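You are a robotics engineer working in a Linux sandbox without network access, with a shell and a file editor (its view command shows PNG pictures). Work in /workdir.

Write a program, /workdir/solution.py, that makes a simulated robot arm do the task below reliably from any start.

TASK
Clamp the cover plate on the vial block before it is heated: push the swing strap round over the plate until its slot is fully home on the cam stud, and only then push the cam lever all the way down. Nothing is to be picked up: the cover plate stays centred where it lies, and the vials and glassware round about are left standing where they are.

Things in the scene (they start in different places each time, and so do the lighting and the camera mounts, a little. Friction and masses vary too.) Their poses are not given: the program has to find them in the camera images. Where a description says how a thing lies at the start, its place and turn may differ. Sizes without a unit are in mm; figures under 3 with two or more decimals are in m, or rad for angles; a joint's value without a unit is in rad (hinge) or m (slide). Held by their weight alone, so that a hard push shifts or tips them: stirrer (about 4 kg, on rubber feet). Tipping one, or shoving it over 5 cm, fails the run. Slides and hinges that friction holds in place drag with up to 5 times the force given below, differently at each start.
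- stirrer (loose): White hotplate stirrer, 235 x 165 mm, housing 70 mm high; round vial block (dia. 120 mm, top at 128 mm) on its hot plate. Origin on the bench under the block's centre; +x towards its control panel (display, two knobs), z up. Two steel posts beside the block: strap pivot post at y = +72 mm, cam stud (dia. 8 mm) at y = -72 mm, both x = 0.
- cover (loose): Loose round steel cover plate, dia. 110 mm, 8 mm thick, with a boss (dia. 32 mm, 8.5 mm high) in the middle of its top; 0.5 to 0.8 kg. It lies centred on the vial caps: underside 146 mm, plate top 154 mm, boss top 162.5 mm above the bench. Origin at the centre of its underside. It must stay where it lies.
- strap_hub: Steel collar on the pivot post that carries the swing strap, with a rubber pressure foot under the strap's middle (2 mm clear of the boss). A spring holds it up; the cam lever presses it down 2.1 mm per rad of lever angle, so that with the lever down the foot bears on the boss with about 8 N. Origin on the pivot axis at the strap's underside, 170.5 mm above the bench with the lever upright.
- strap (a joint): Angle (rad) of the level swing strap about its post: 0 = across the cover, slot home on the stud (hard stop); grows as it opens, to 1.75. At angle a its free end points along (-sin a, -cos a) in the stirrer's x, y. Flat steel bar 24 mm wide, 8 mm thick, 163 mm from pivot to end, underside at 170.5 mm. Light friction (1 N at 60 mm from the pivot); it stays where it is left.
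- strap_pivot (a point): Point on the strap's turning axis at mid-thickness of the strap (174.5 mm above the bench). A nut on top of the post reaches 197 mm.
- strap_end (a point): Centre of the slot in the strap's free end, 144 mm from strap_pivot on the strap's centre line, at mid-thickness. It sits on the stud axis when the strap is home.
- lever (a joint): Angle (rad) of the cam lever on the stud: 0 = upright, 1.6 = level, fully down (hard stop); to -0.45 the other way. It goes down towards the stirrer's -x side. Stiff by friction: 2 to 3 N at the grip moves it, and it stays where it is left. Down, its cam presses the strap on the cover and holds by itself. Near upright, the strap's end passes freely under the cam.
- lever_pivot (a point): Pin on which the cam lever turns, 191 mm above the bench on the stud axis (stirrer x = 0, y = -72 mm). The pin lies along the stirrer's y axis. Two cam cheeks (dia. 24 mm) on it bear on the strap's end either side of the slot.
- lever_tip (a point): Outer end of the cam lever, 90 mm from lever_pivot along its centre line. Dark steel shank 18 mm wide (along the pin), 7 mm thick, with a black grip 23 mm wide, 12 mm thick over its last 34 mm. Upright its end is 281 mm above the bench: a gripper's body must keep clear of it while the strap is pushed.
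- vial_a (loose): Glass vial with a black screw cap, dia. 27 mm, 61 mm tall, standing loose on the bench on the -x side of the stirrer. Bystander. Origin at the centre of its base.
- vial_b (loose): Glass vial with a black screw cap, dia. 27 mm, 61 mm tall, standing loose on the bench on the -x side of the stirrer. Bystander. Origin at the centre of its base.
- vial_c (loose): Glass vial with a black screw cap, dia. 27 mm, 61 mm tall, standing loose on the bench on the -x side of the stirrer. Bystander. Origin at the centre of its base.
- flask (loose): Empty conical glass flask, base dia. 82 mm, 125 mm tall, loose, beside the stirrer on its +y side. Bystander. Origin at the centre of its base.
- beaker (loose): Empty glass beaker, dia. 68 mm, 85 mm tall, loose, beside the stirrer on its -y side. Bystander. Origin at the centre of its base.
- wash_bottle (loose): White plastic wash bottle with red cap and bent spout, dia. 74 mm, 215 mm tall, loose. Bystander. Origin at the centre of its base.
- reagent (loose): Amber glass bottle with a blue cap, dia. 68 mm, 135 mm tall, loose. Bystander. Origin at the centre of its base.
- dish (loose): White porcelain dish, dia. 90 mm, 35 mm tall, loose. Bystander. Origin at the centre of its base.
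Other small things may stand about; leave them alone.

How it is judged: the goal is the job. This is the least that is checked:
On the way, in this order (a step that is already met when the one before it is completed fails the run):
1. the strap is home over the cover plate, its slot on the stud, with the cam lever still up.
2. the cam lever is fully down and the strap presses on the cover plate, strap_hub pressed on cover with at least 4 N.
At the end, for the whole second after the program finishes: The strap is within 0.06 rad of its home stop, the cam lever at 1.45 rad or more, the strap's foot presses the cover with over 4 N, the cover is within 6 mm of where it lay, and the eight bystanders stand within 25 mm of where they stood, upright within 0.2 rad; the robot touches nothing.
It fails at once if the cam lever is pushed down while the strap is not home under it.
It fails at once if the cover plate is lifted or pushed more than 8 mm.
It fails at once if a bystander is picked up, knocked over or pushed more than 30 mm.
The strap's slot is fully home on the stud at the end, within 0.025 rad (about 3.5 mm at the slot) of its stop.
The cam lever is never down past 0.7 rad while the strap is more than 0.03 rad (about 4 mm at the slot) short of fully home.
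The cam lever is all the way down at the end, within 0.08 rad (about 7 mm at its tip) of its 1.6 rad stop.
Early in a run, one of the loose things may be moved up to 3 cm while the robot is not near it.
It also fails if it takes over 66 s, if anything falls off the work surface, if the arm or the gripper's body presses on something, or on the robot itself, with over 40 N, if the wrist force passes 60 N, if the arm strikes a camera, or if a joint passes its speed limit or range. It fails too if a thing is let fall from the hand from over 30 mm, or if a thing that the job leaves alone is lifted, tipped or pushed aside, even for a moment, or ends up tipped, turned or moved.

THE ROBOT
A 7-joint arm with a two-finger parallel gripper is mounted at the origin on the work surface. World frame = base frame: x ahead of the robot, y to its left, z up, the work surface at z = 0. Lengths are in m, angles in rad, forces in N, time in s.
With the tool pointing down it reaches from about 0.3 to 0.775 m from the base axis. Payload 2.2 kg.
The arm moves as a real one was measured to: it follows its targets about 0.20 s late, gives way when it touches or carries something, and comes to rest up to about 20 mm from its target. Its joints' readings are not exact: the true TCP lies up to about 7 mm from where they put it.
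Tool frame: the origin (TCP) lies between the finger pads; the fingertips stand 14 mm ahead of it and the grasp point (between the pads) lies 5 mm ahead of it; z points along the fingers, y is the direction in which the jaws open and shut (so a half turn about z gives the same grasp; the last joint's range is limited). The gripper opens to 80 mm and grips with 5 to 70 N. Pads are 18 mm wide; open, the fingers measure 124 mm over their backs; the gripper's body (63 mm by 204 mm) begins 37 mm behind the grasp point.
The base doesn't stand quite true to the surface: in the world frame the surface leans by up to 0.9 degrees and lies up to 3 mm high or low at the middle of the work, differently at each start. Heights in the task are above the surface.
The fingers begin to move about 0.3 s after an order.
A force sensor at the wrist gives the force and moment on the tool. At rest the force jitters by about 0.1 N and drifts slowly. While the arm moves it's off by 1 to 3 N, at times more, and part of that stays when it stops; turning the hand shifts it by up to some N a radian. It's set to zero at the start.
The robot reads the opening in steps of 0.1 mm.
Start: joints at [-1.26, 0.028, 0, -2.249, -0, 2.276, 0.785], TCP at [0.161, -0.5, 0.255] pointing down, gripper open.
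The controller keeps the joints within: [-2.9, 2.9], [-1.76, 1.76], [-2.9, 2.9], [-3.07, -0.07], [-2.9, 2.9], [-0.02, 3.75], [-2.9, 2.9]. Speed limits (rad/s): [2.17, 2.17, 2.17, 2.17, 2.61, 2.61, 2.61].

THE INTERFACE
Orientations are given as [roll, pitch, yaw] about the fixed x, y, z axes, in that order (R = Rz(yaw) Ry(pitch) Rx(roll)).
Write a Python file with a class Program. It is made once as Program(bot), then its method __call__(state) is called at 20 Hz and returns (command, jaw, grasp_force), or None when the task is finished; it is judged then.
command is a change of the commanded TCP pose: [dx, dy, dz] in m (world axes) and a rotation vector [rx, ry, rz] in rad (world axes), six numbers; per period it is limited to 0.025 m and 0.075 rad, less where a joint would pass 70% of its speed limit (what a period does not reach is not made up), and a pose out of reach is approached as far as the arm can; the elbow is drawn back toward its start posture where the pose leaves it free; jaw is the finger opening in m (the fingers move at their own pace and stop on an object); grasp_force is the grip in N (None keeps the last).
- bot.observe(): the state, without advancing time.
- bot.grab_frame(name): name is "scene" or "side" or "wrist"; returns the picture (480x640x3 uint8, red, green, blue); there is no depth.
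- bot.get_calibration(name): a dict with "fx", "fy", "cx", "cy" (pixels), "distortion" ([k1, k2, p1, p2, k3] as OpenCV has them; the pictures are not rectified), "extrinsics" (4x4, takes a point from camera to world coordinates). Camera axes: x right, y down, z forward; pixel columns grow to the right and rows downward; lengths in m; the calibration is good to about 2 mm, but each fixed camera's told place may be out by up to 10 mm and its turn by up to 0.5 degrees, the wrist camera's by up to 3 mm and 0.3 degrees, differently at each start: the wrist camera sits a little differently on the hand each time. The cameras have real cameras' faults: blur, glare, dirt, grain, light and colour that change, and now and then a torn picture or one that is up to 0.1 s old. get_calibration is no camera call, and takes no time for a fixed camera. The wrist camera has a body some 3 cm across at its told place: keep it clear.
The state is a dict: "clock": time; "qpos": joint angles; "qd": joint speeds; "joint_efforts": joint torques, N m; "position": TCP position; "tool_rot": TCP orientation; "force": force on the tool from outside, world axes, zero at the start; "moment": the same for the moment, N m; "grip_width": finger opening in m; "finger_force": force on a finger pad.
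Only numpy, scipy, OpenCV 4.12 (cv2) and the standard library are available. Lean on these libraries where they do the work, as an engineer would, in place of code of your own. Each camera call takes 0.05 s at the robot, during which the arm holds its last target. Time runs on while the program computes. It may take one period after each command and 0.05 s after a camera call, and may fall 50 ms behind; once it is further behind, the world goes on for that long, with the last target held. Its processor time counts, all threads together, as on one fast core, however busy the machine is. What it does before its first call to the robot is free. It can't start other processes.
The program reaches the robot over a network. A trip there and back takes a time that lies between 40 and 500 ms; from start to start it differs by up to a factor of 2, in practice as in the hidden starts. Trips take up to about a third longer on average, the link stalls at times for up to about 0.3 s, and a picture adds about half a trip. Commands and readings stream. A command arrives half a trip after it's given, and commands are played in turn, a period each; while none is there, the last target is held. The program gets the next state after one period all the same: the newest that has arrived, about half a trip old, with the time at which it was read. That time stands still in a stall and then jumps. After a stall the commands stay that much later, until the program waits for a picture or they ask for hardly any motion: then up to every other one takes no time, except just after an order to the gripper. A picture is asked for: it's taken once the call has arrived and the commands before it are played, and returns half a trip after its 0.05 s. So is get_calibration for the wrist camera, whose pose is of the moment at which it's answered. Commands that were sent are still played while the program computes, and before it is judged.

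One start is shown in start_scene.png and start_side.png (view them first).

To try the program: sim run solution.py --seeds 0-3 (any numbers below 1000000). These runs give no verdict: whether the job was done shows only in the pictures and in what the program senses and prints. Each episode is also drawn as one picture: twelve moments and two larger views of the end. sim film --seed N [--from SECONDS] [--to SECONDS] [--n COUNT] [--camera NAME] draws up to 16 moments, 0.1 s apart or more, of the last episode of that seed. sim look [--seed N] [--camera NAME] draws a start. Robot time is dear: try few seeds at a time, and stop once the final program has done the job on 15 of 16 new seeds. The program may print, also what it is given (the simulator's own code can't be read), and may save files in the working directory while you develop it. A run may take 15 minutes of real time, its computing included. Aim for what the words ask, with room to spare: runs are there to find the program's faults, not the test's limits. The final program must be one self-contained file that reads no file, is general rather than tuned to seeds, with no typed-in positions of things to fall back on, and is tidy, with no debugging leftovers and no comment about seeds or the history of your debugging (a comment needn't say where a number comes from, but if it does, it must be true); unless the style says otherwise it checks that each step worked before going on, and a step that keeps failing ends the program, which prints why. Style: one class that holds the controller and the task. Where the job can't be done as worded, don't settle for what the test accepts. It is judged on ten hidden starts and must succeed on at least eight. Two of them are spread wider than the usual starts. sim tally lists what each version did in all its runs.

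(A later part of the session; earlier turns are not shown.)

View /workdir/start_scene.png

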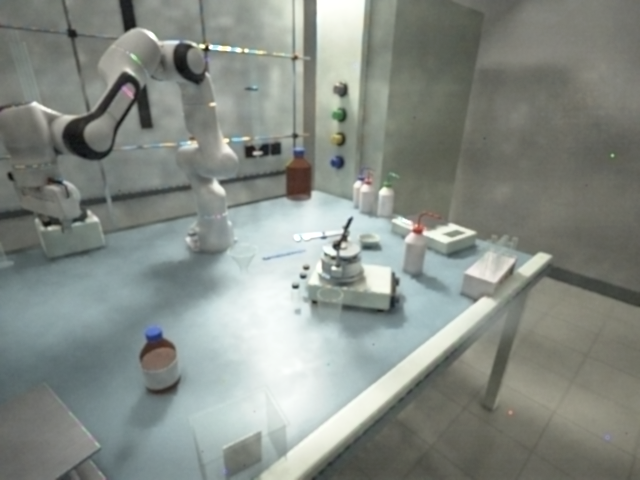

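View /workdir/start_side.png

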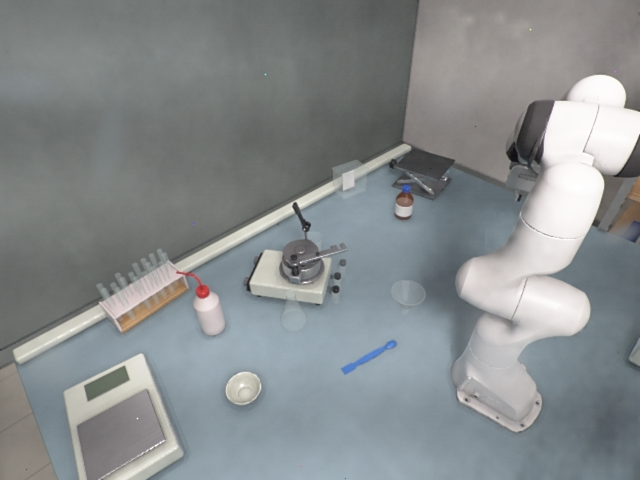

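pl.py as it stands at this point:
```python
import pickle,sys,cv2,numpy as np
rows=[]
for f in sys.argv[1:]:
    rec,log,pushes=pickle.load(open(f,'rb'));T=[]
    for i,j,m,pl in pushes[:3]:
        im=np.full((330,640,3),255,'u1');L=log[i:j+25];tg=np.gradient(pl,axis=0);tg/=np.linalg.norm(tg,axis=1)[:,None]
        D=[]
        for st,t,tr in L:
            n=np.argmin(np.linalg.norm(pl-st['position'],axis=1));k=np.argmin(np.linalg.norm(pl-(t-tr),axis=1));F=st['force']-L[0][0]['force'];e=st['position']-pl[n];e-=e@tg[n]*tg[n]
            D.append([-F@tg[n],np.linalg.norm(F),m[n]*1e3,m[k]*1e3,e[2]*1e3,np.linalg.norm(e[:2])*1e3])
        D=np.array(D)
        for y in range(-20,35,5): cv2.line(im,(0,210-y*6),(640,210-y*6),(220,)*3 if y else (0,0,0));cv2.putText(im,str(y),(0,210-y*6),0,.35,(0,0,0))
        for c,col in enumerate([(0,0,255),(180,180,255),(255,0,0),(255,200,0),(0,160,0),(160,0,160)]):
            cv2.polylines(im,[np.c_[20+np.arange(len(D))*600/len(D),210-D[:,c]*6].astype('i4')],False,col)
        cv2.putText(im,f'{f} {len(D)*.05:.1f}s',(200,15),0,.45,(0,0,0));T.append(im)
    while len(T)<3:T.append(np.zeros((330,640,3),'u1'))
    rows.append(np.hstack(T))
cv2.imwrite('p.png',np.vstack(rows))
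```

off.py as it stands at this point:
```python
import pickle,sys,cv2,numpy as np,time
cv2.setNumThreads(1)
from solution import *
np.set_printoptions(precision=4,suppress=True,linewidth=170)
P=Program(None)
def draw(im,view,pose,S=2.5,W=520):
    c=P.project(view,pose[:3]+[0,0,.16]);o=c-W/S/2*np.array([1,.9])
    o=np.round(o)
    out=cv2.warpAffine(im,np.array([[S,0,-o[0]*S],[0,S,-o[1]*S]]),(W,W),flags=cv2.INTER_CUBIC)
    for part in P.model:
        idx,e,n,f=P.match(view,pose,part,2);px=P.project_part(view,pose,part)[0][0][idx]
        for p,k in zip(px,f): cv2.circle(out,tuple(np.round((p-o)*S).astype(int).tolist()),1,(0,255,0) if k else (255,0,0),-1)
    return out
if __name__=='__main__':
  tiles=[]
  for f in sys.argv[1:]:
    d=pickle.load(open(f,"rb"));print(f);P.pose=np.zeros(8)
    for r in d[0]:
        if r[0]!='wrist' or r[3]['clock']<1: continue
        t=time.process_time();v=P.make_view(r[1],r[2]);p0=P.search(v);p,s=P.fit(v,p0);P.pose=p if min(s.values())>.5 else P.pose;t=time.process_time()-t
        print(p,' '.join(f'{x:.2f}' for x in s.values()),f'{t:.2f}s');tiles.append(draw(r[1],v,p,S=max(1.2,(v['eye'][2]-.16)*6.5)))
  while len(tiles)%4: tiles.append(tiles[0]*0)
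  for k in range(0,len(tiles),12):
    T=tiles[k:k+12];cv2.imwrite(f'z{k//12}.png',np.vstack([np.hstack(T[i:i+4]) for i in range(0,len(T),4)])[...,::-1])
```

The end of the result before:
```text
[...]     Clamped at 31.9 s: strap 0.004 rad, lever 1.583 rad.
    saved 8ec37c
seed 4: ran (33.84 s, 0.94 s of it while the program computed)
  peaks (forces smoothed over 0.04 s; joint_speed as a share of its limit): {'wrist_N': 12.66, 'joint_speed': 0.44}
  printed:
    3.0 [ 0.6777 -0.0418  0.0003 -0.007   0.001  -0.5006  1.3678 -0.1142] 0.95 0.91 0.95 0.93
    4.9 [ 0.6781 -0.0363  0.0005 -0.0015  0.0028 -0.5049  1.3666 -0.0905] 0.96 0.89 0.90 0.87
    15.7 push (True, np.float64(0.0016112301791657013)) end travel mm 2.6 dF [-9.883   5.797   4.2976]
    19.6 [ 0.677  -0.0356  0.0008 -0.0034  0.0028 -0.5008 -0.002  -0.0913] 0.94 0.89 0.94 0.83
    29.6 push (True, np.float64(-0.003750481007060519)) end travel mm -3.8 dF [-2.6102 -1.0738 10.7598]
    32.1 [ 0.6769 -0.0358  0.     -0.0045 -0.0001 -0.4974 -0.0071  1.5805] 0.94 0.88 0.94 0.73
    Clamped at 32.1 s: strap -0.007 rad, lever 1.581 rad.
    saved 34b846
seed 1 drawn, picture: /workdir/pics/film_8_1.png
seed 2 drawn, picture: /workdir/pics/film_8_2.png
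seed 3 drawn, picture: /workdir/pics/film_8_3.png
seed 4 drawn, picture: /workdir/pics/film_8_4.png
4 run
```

```bash
cd /workdir; F="data/r_0cb677.pkl data/r_c034b5.pkl data/r_8ec37c.pkl data/r_34b846.pkl"; python3 pl.py $F; sed -i 's/\*6.5))/*5.2))/' off.py; python3 off.py $F >/dev/null; python3 -c "
import cv2,numpy as np
cv2.imwrite('z0.png',np.vstack([cv2.imread('z0.png'),cv2.imread('z1.png')]))"; sim film --seed 4 --from 8 --to 17 --n 12 --camera side
```

View /workdir/z0.png

View /workdir/p.png

```text
picture: /workdir/pics/part_0_4.png
```

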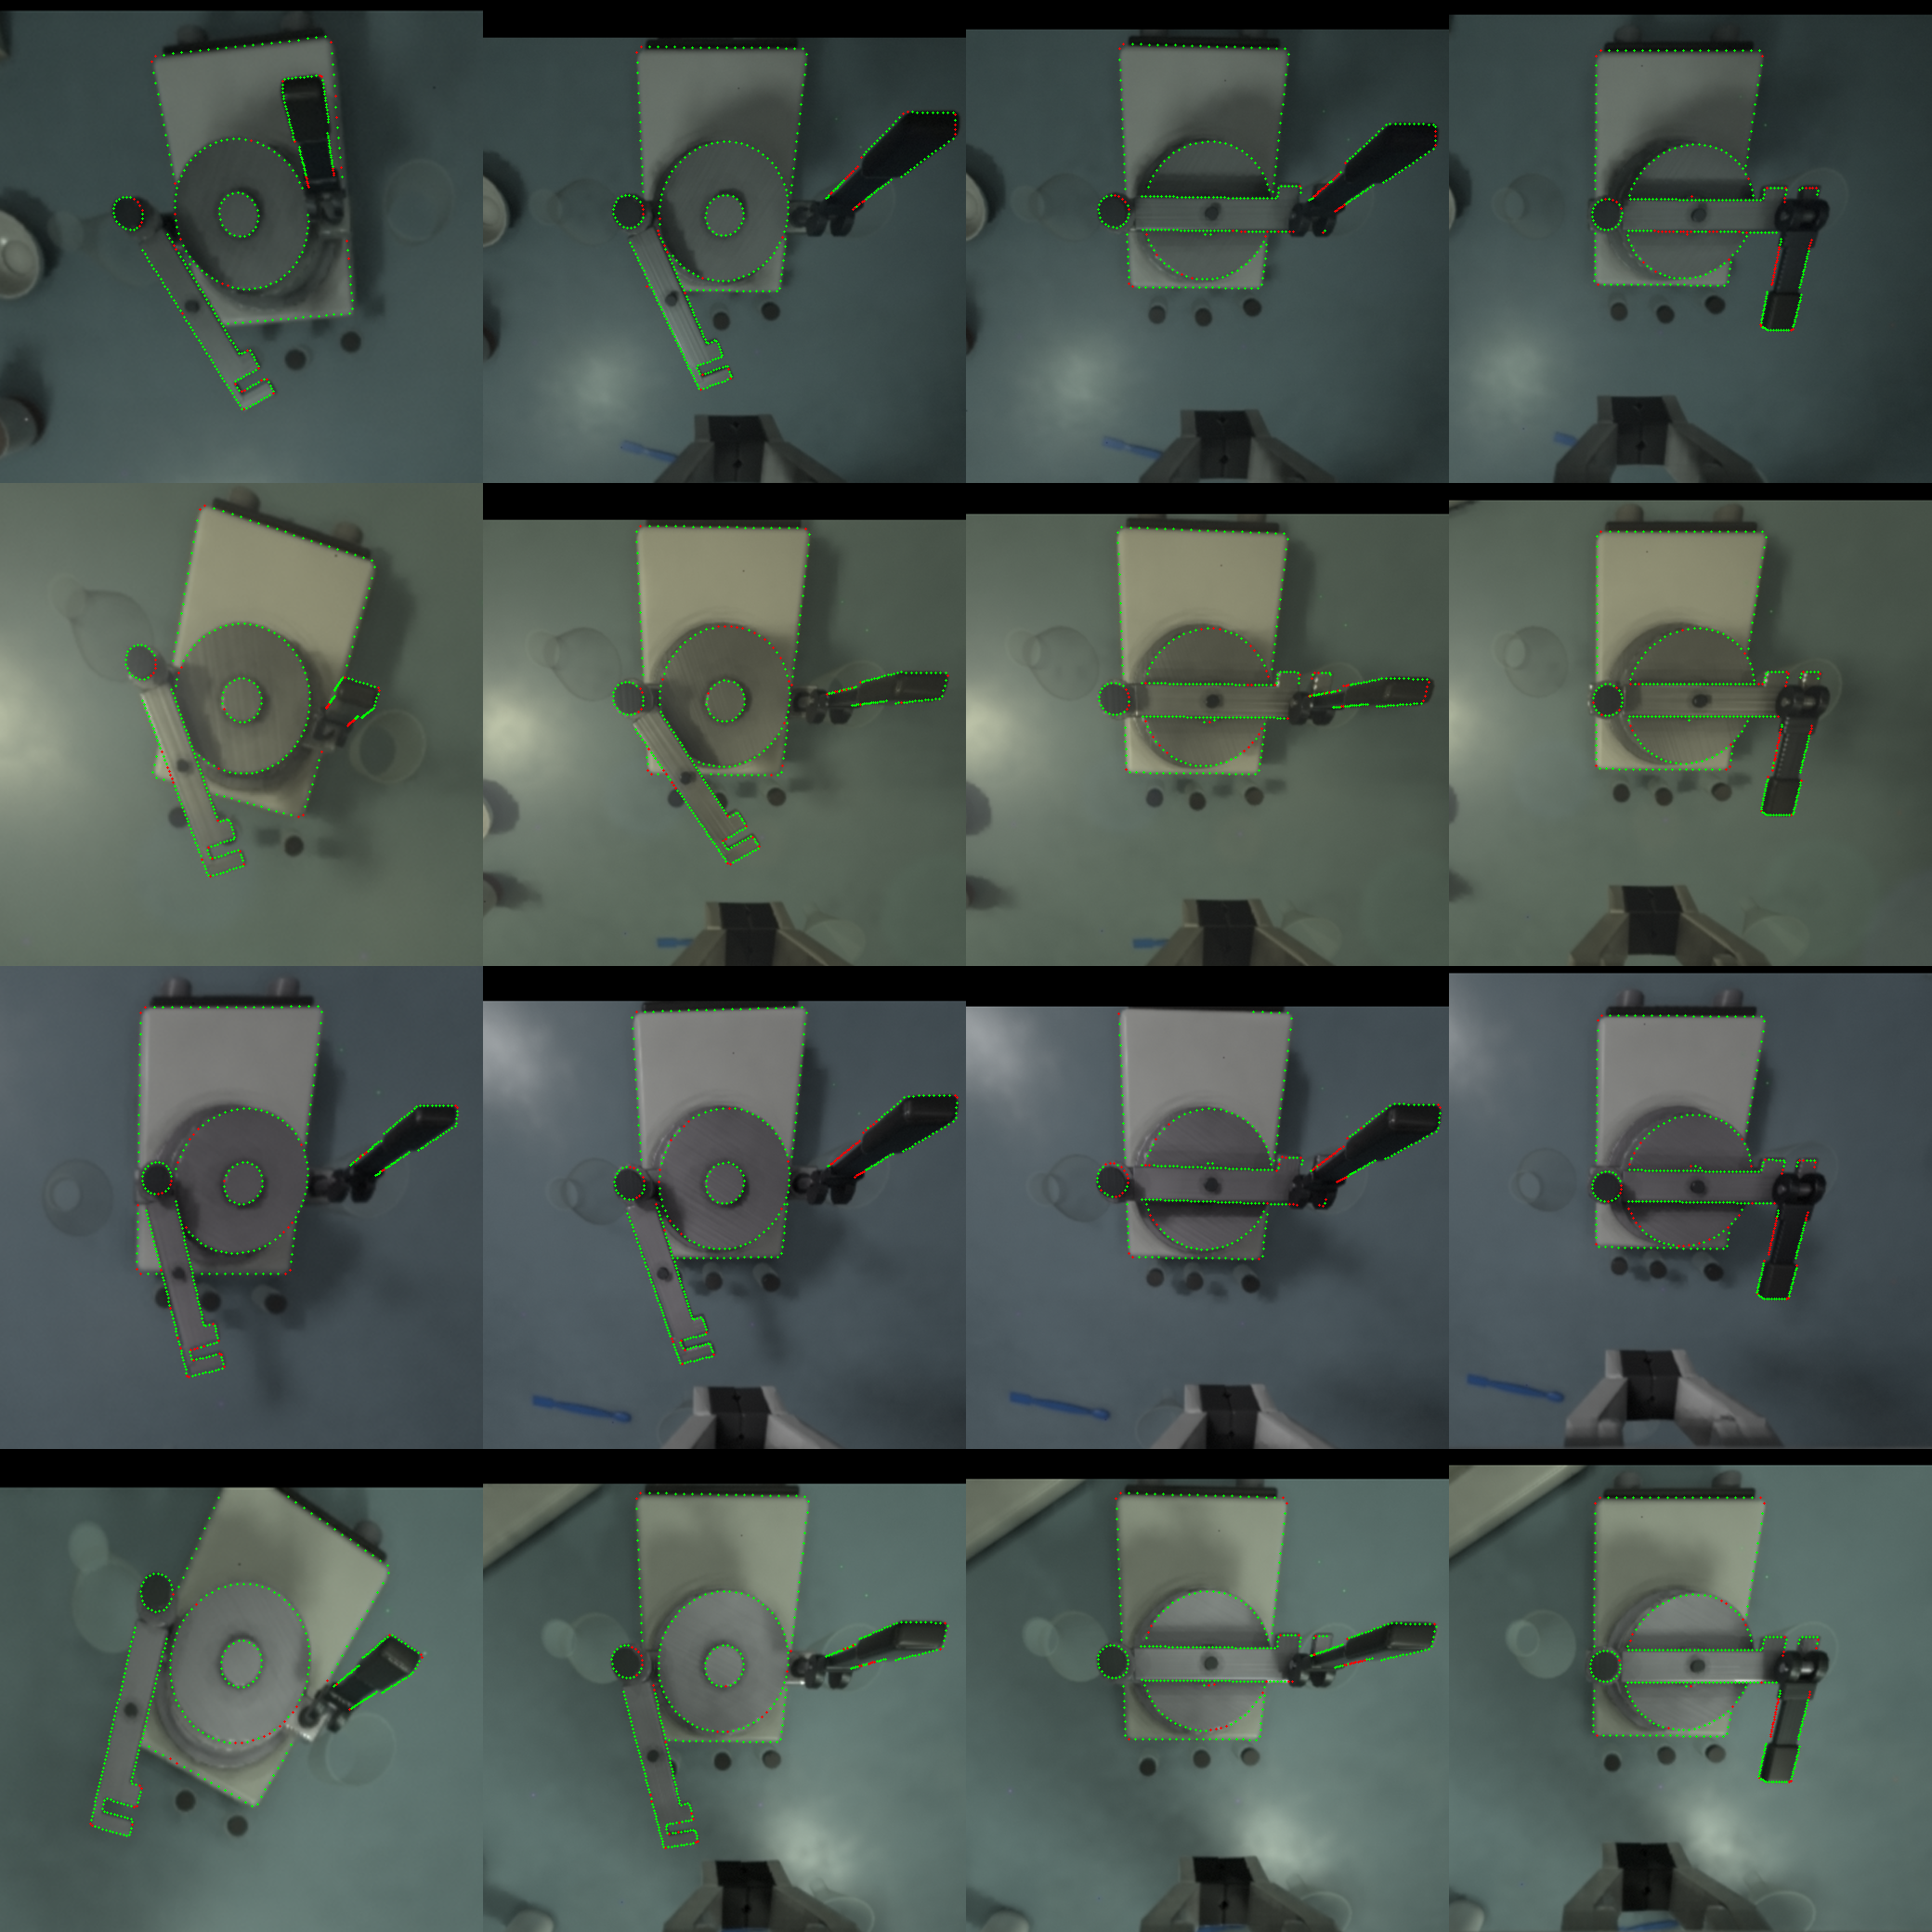

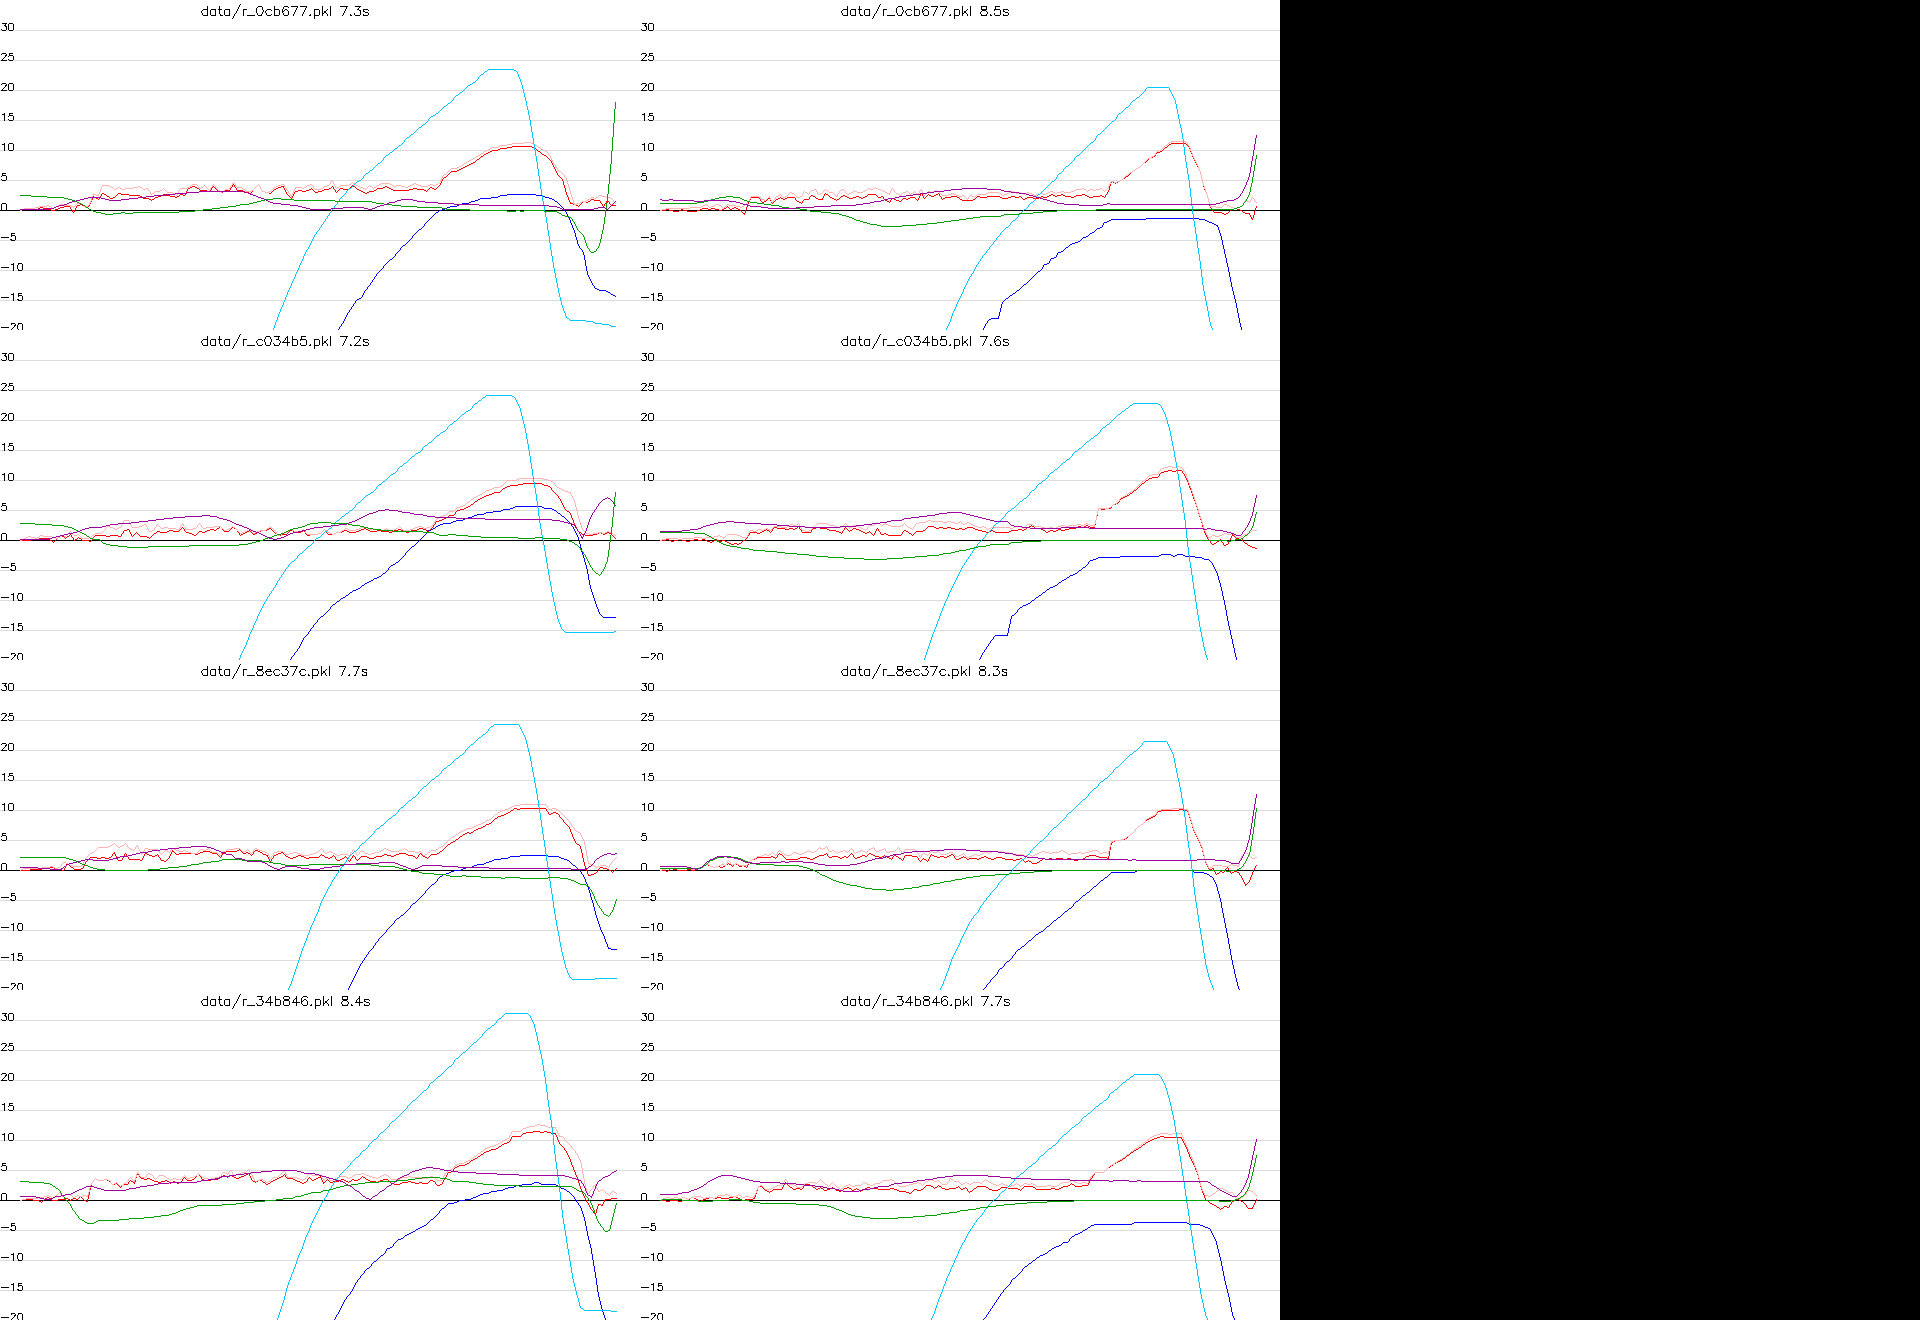

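```bash
cd /workdir; cat > z2.py <<'E'
from off import *
T=[]
for f,k in (('8ec37c',2),('8ec37c',3),('0cb677',2),('c034b5',2)):
    r=pickle.load(open(f'data/r_{f}.pkl','rb'))[0][k];v=P.make_view(r[1],r[2]);p,s=P.fit(v,P.search(v))
    im=np.clip(r[1]*1.9,0,255).astype('u1');T.append(draw(im,v,p,S=3.6,W=1000)[150:800])
cv2.imwrite('z.png',np.vstack([np.hstack(T[:2]),np.hstack(T[2:])])[...,::-1])
E
python3 z2.py
```

View /workdir/z.png

View /workdir/pics/part_0_4.png

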